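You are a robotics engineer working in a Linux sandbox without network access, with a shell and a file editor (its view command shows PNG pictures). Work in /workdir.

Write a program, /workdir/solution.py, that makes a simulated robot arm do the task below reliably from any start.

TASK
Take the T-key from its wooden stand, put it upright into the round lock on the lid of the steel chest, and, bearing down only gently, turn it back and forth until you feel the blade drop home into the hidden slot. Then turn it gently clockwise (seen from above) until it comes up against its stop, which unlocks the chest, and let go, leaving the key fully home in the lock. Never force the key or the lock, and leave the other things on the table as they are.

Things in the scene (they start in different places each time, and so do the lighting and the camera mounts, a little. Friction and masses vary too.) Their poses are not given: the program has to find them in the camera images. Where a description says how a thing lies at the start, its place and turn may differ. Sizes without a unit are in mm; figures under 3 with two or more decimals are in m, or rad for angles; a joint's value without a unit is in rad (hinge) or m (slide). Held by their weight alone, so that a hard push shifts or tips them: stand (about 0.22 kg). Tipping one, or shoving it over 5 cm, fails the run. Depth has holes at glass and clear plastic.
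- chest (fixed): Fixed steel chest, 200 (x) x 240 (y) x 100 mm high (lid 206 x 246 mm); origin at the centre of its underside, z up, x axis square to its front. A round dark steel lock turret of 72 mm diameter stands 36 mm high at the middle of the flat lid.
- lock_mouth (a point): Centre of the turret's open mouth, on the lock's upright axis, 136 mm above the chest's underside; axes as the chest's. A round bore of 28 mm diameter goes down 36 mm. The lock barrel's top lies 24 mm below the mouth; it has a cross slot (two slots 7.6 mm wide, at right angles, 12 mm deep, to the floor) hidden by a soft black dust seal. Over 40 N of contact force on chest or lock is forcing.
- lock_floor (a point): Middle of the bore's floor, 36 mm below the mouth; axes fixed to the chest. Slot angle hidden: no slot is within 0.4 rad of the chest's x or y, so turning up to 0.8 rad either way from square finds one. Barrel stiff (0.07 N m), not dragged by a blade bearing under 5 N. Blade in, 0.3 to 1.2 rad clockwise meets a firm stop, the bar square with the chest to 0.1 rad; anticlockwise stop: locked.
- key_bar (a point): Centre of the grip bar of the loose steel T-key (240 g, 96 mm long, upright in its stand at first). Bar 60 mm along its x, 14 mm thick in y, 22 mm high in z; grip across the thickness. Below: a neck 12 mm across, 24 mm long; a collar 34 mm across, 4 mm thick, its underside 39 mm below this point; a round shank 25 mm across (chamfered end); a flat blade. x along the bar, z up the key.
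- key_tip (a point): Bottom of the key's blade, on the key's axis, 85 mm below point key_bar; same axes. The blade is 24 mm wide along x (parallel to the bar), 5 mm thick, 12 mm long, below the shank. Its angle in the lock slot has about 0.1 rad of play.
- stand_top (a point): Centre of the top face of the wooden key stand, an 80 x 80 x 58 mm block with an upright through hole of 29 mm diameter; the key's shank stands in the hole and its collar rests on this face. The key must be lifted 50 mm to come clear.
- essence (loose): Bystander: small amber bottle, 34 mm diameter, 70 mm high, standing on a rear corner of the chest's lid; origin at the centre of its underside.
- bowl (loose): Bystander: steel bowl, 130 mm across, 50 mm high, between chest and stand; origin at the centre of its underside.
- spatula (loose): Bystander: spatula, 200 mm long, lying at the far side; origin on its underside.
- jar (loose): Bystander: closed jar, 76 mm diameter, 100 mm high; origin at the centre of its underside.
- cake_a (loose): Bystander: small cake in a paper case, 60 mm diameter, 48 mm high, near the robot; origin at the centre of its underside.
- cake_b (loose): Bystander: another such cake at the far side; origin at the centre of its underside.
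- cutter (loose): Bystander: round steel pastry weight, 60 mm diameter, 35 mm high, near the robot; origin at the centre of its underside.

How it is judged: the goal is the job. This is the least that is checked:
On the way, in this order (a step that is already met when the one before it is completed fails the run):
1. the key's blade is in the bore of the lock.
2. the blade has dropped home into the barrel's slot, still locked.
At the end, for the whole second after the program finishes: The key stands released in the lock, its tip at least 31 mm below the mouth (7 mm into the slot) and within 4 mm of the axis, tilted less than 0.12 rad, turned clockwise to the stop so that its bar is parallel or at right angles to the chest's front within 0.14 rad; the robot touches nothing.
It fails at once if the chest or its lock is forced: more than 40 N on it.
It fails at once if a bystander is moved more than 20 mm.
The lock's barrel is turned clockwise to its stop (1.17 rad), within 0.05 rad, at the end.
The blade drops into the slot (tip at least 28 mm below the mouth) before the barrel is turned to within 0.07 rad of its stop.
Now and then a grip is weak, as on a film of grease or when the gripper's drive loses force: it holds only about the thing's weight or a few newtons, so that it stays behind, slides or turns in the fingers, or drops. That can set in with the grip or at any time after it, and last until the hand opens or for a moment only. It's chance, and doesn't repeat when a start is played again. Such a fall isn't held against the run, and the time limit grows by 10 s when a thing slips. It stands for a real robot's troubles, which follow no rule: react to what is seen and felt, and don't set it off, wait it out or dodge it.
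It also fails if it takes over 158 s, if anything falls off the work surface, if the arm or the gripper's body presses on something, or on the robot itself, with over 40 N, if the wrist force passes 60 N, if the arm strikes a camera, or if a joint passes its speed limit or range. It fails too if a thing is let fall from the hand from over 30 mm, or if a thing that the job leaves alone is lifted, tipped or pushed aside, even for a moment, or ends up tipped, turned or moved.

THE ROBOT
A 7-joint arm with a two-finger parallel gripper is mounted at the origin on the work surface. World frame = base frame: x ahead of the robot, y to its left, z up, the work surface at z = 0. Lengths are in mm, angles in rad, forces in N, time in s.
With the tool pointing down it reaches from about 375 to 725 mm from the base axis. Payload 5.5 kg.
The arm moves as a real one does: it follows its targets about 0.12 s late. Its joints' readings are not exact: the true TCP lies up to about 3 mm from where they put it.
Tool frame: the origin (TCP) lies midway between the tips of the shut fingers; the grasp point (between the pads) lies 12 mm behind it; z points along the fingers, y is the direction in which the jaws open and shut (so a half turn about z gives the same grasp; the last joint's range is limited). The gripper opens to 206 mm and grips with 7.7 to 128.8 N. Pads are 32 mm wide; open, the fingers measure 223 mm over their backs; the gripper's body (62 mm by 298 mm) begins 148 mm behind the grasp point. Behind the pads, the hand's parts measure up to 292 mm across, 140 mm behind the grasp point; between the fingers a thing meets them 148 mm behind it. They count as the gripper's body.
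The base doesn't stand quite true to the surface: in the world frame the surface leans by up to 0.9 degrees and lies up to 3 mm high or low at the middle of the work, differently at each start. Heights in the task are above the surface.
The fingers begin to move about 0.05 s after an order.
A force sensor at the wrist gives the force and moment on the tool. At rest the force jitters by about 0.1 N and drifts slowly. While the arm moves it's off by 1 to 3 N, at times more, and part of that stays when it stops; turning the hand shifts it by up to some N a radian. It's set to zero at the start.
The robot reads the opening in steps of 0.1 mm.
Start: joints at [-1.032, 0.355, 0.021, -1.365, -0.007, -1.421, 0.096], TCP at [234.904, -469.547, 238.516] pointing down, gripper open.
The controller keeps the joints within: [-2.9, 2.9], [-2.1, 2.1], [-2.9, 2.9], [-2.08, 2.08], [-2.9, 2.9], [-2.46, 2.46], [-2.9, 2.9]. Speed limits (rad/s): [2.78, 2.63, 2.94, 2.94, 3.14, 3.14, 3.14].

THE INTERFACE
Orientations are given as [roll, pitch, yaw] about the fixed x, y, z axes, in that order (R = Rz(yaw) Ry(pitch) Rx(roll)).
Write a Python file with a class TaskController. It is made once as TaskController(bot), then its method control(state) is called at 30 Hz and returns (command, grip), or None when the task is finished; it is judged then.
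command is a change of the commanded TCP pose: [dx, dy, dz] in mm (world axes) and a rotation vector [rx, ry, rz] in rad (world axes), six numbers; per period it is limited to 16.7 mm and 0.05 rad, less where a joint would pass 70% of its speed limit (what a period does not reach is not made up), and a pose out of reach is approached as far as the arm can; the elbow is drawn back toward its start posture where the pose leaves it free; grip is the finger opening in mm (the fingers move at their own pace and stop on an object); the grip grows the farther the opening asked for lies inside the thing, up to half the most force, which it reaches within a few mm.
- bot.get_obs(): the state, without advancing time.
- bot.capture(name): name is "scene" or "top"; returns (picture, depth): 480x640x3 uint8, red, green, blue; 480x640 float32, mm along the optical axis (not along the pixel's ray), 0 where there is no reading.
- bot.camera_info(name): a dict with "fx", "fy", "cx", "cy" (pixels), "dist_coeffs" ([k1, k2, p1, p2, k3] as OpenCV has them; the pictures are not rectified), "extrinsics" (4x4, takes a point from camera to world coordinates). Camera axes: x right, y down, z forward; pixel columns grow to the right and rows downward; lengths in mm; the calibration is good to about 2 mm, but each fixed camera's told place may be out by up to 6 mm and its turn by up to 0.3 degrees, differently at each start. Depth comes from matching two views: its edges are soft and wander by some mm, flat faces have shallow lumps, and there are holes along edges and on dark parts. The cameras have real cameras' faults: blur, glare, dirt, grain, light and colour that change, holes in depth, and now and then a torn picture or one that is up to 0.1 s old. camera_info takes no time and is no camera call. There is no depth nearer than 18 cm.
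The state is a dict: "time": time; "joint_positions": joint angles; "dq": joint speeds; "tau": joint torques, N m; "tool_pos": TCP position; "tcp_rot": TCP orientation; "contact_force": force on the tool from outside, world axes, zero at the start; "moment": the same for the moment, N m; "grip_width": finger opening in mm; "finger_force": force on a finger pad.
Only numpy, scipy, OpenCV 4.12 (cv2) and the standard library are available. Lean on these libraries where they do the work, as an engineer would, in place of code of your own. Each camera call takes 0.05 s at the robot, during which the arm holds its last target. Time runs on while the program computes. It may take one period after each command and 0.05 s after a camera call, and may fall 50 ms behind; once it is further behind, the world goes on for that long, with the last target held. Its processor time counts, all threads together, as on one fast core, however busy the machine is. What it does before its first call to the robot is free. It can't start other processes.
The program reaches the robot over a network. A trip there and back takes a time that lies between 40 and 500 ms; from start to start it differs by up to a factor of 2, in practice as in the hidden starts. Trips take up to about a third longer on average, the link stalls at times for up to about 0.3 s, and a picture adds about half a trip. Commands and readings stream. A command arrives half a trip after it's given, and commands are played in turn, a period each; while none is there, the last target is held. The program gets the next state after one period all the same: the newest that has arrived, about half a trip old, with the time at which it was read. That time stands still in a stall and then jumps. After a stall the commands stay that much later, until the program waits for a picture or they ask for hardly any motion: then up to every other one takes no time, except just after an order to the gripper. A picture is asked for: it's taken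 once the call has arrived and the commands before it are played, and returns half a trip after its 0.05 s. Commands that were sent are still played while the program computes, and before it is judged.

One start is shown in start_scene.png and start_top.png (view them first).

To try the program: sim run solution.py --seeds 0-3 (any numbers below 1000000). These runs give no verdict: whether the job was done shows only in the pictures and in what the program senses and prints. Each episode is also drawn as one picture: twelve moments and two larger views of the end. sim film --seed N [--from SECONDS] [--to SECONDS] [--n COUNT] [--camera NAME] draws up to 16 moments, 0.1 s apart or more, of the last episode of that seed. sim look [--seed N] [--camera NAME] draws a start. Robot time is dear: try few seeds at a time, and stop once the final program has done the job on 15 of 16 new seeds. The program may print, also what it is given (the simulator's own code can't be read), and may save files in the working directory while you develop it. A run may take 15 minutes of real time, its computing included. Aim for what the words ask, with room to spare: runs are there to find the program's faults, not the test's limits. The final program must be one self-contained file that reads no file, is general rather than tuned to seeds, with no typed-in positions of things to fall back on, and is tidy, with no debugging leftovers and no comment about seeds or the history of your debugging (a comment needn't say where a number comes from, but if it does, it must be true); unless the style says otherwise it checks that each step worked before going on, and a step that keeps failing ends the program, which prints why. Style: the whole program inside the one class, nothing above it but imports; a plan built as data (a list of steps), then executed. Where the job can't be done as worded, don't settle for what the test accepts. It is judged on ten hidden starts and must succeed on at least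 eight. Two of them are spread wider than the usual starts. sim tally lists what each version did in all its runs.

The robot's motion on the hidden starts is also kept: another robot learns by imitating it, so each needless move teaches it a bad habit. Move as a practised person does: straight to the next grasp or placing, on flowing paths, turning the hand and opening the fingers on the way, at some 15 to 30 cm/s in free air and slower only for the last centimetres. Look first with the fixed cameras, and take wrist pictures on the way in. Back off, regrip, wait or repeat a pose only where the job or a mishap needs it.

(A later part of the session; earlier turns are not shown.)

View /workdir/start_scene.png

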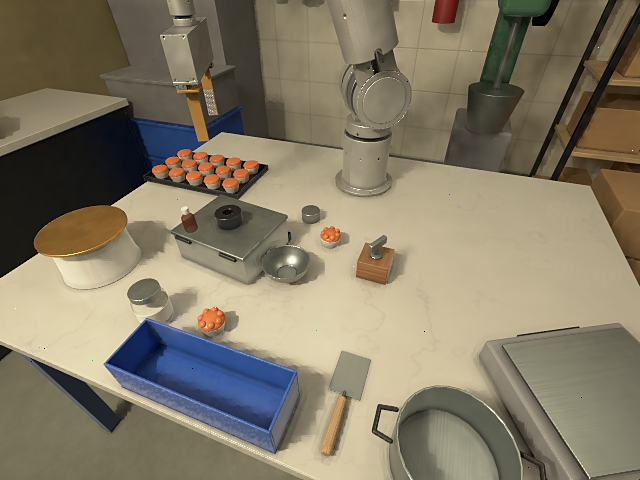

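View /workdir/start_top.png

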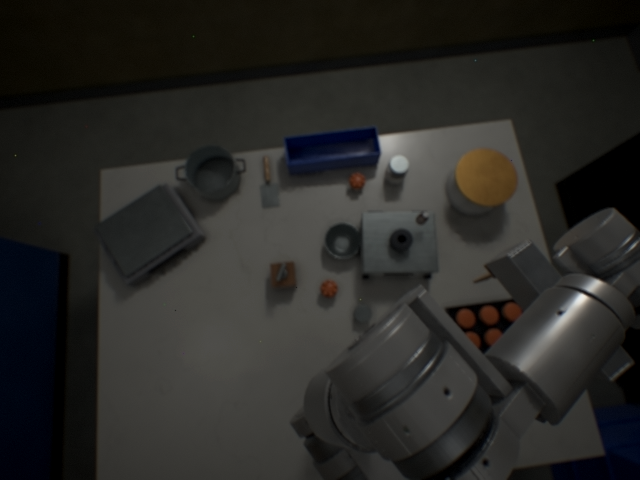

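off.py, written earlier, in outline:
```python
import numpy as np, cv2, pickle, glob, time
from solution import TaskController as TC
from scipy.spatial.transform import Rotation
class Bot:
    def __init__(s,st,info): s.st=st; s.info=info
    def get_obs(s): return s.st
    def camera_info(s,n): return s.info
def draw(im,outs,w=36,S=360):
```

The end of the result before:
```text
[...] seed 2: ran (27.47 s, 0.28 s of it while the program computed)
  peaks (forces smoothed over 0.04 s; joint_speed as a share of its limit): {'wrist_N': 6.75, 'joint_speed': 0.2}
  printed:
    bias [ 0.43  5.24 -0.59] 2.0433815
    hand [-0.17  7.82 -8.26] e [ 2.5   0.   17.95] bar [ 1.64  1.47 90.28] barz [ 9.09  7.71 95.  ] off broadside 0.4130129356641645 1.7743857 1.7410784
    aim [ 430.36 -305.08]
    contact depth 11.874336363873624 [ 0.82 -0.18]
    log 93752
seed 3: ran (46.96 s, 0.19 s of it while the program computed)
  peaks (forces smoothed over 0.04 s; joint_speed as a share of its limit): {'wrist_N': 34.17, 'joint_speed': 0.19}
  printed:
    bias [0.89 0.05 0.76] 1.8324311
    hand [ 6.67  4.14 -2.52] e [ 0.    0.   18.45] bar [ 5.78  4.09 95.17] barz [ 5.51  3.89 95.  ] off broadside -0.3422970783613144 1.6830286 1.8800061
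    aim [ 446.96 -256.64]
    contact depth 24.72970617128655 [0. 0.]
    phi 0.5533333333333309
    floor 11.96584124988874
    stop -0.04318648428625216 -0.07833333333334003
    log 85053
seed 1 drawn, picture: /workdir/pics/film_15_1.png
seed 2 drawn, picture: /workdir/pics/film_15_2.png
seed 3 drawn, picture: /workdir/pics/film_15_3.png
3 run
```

```bash
cd /workdir; python3 plot.py logs/e85053.pkl 6 60 v.png; python3 plot.py logs/e86559.pkl 15 60 v1.png;  python3 plot.py logs/e93752.pkl 6 60 v2.png
```

View /workdir/v.png

View /workdir/v1.png

View /workdir/v2.png

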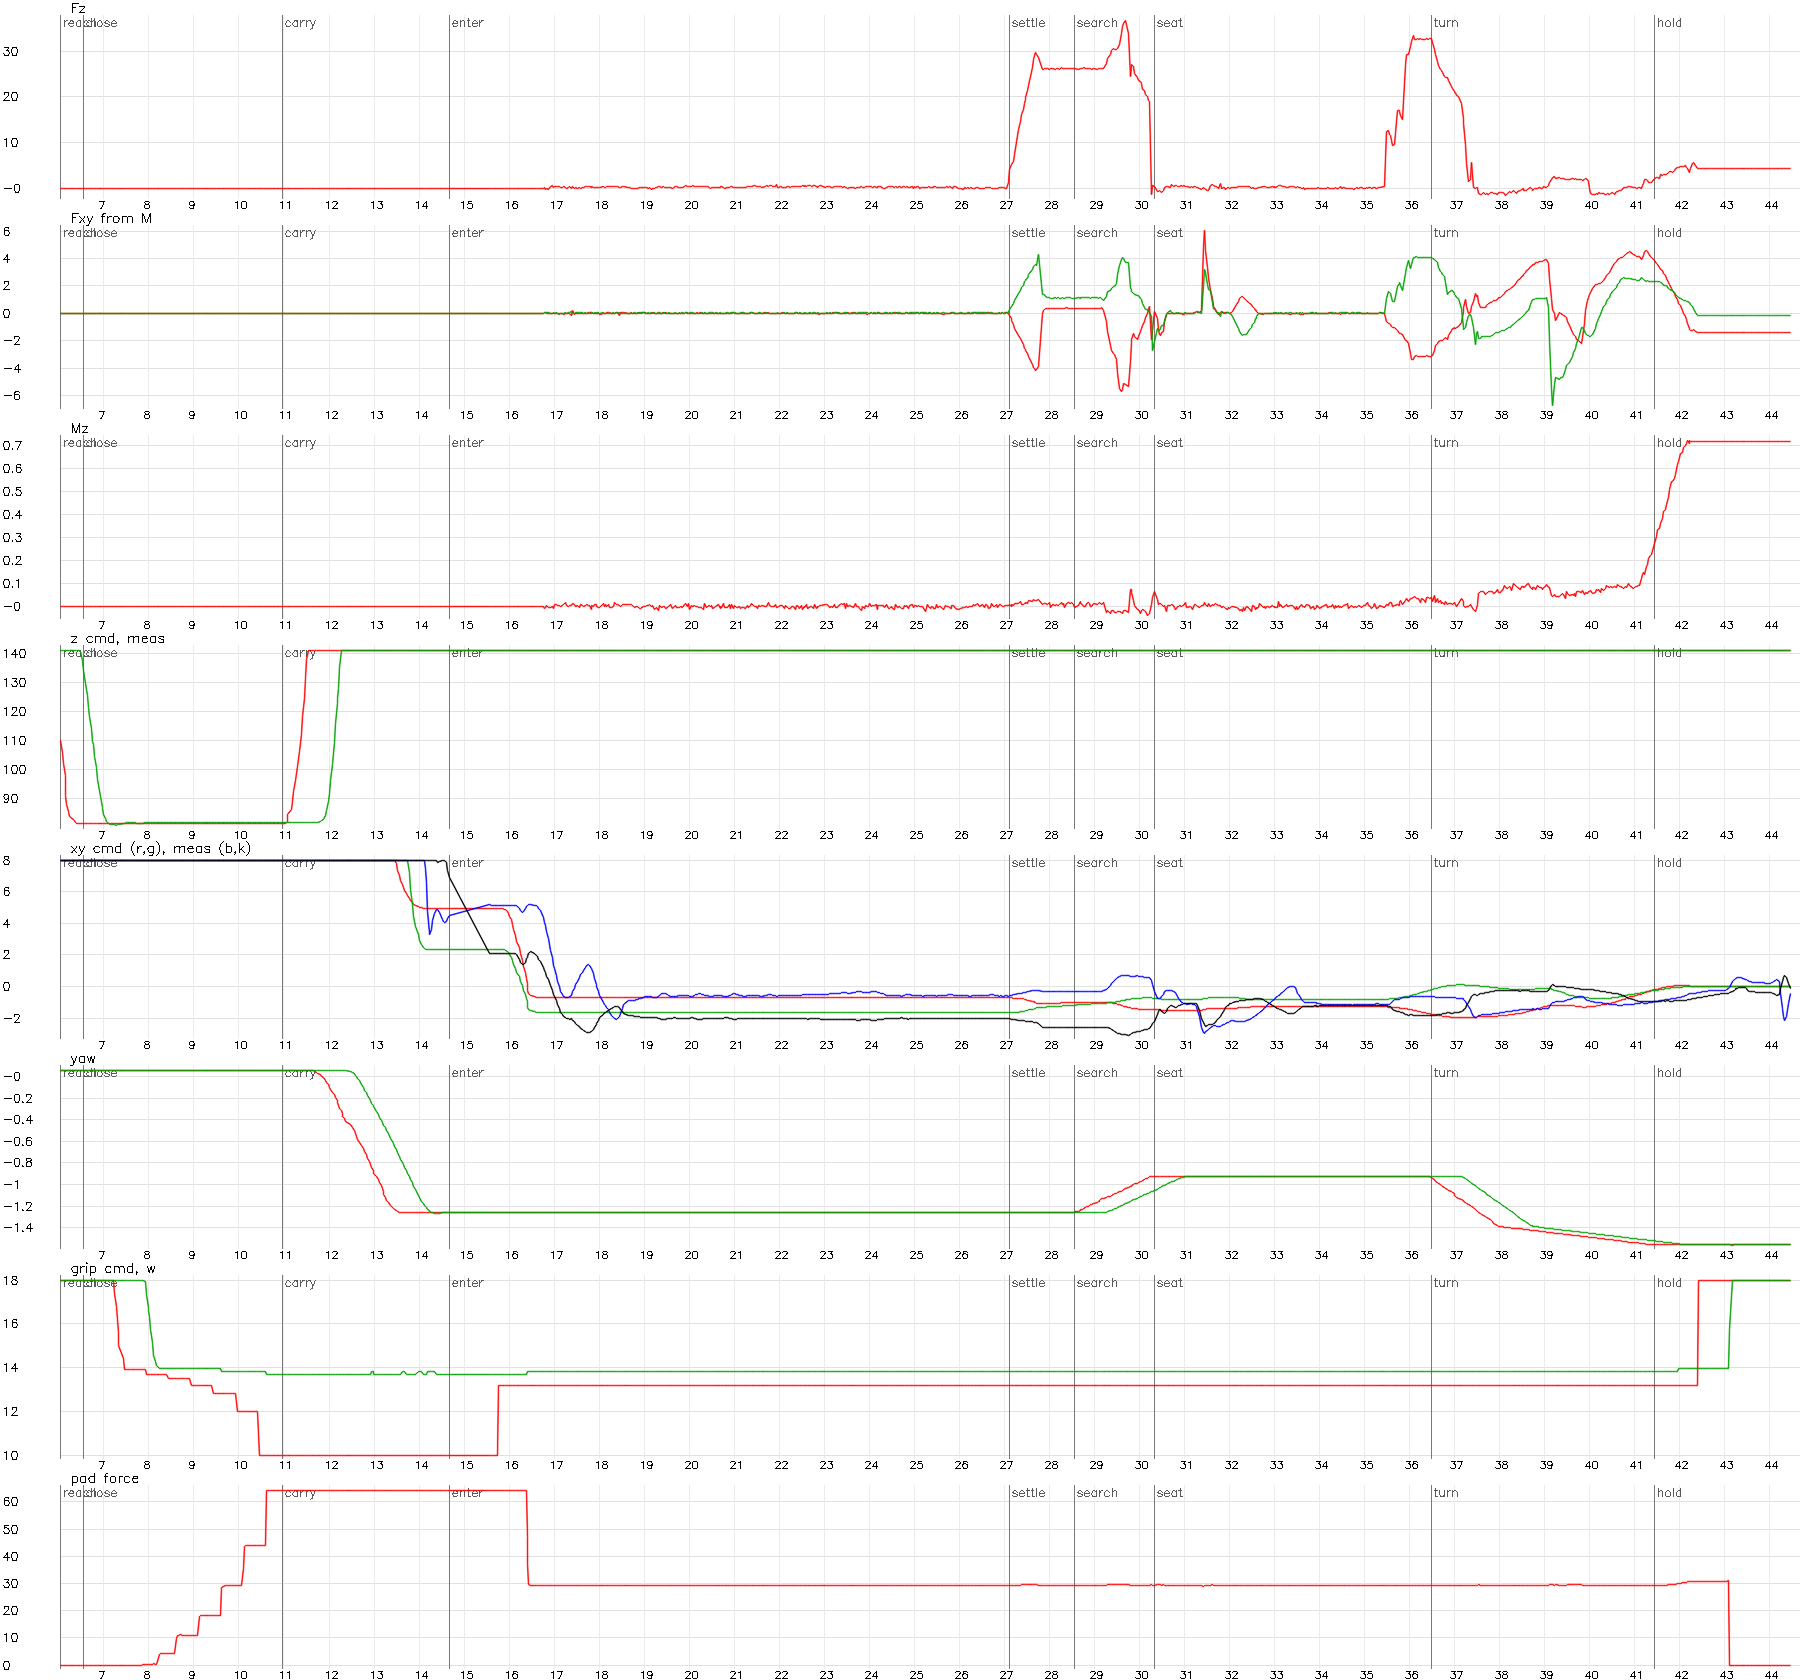

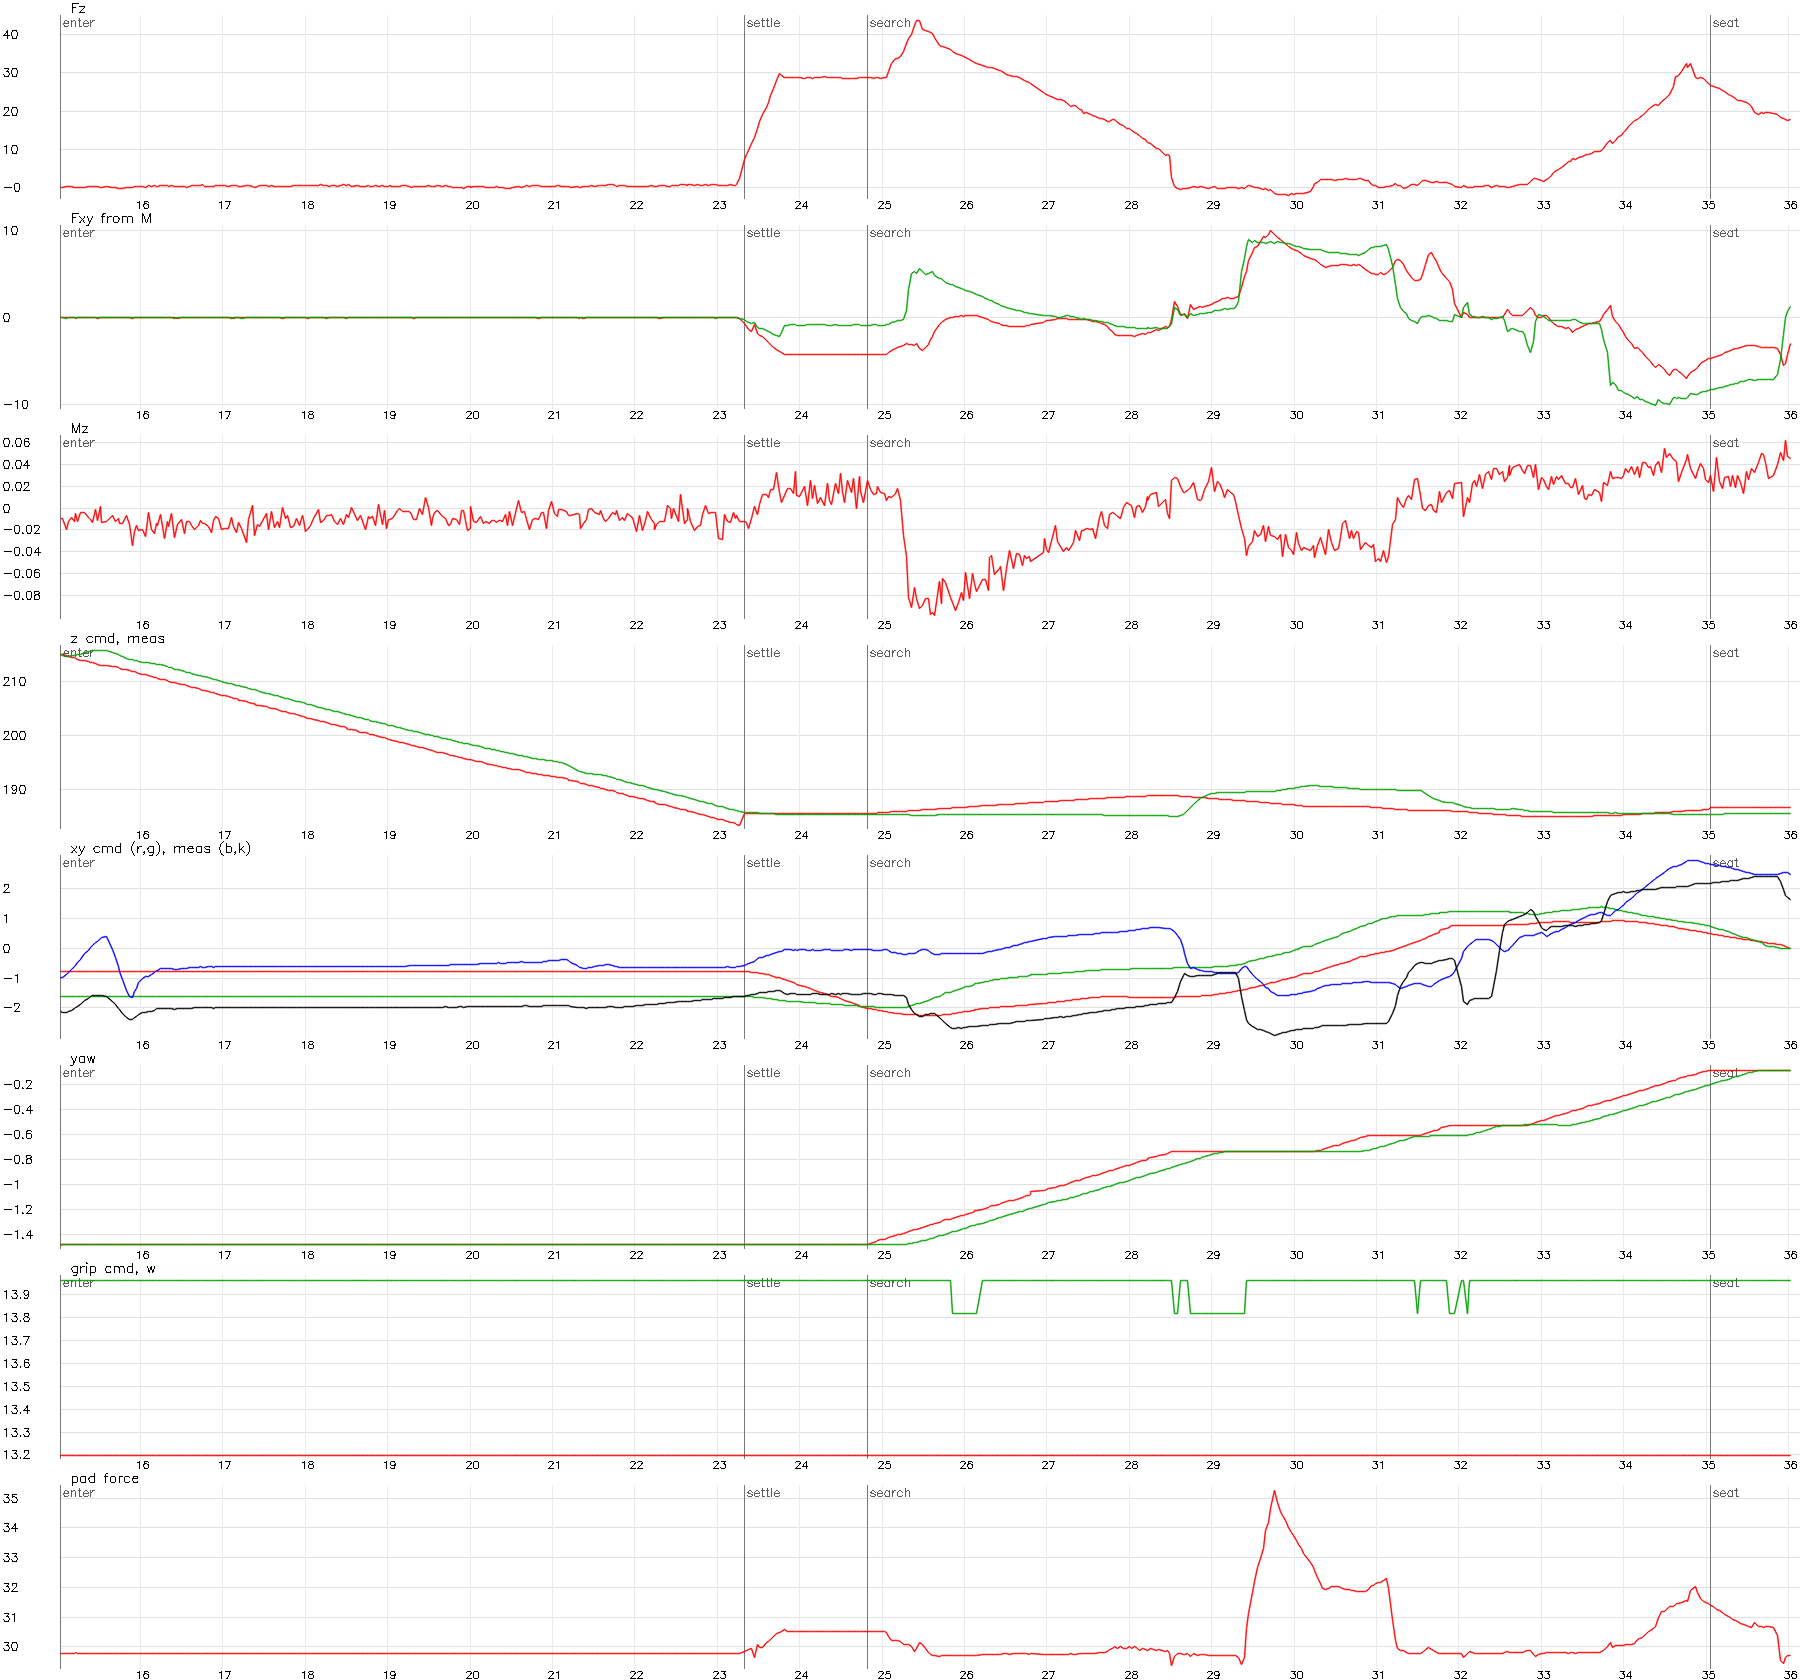

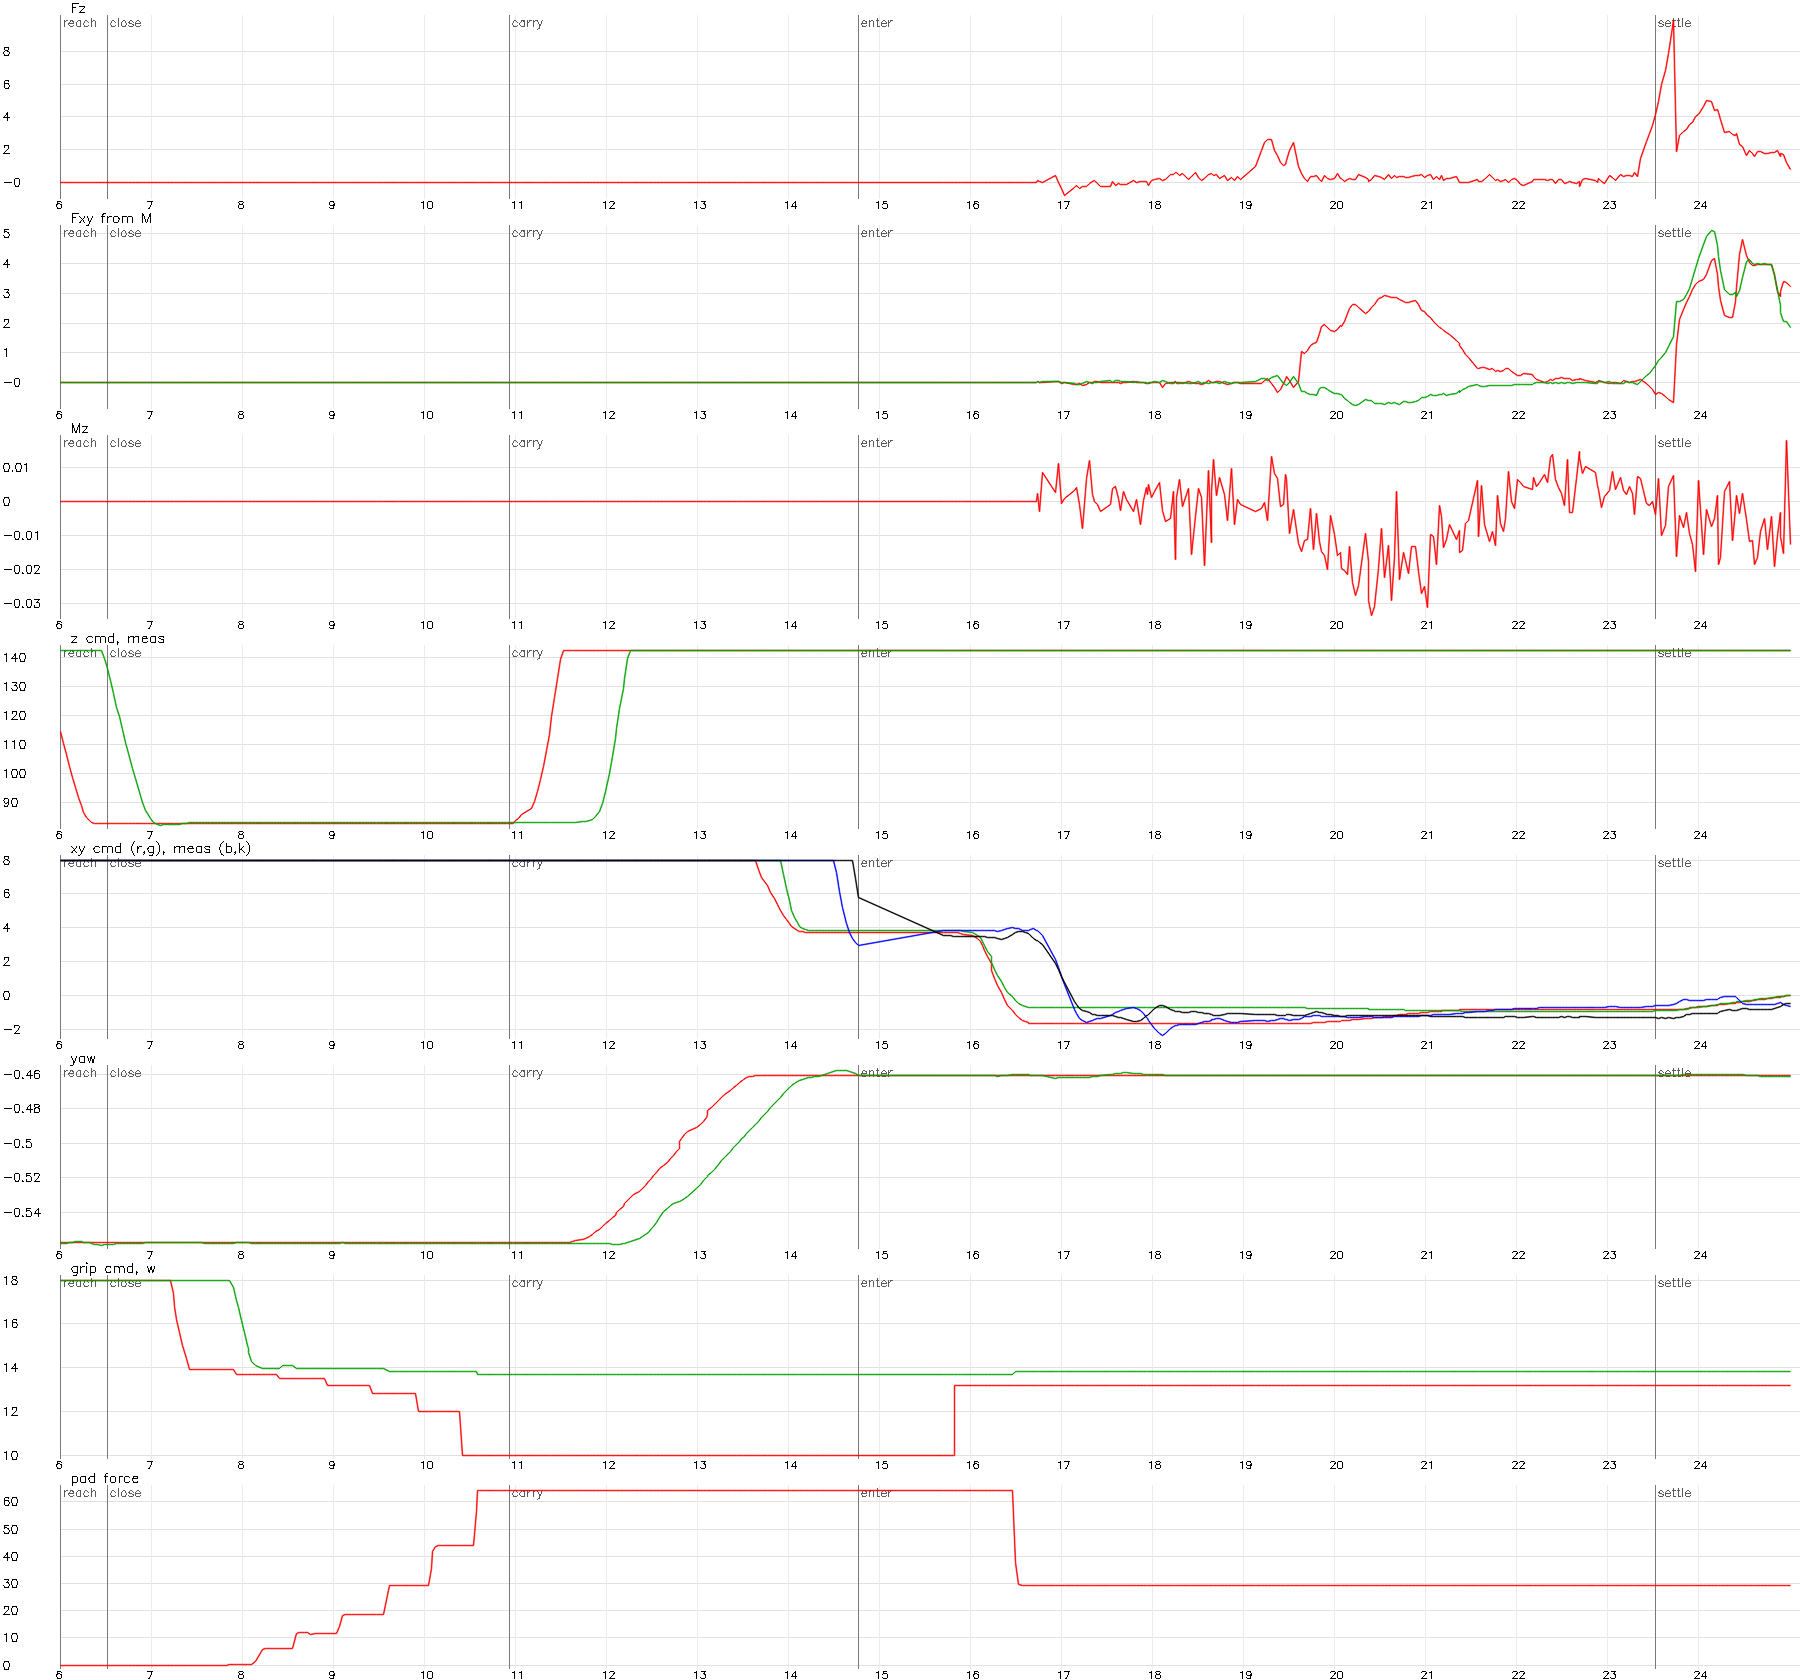

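```bash
cd /workdir; cat > m.py <<'E'
from off import *
A=[]
for f in sorted(glob.glob('logs/e*.pkl')):
    d=pickle.load(open(f,'rb')); p=d['pics']; c=TC(Bot(p[0][5],d['info'])); c._level(p[0][3]); v=d['v']; mouth=v['mouth']
    _,n,im,de,x,st=p[1]; h,q=c._find_hand(c._gradients(im),de,x[:3],x[3],44); b=h-x[:3]; A.append(draw(im,c._hand_outlines(h,x[3],44)[0],30,450))
    _,n,im,de,x,st=p[2]; g=c._gradients(im); yaw=x[3]; key=lambda t:c._key_solids(t+[0,0,15],yaw)
    h,q=c._find_hand(g,de,x[:3]+b,yaw,14,key); sh,qk=c._match(g,c._hand_outlines(h,yaw,14,key(h))[1],2.4); bar=c._shifted(h+[0,0,15],sh,c._turned([0,1,0],yaw))
    fo,ko=c._hand_outlines(h,yaw,14,c._key_solids(bar,yaw)); A.append(draw(im,fo+ko,30,450))
    tur=[c._cylinder(36,-36,0)+mouth]; lid=[c._cylinder(90,-46,-36)+mouth]
    print(f,bar-mouth,'key',c._range_error(c._key_solids(bar,yaw),de),'tur',c._range_error(tur,de),c._range_error(tur,p[0][3]),'lid',c._range_error(tur+lid,de),c._range_error(tur+lid,p[0][3]),c._range_error(tur+lid,p[1][3]))
sheet(A,4)
E
OMP_NUM_THREADS=1 python3 m.py | sed 's/np.float32//g'
```

View /workdir/v.png

```text
logs/e85053.pkl [ 5.78  4.09 95.17] key ((-0.5437927), 250) tur ((3.1054688), 371) ((3.706482), 261) lid ((1.1776733), 1569) ((1.5472412), 1460) ((1.9254761), 1615)
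logs/e86559.pkl [ 0.31  1.73 95.02] key ((1.2009888), 550) tur ((2.4672852), 823) ((3.204193), 890) lid ((1.3162231), 3607) ((1.5914001), 3654) ((1.3641052), 3788)
logs/e93752.pkl [ 1.64  1.47 90.28] key ((-0.06890869), 221) tur ((2.4022217), 370) ((4.507965), 378) lid ((1.4522705), 1433) ((1.7680054), 1437) ((1.8654175), 1362)
```

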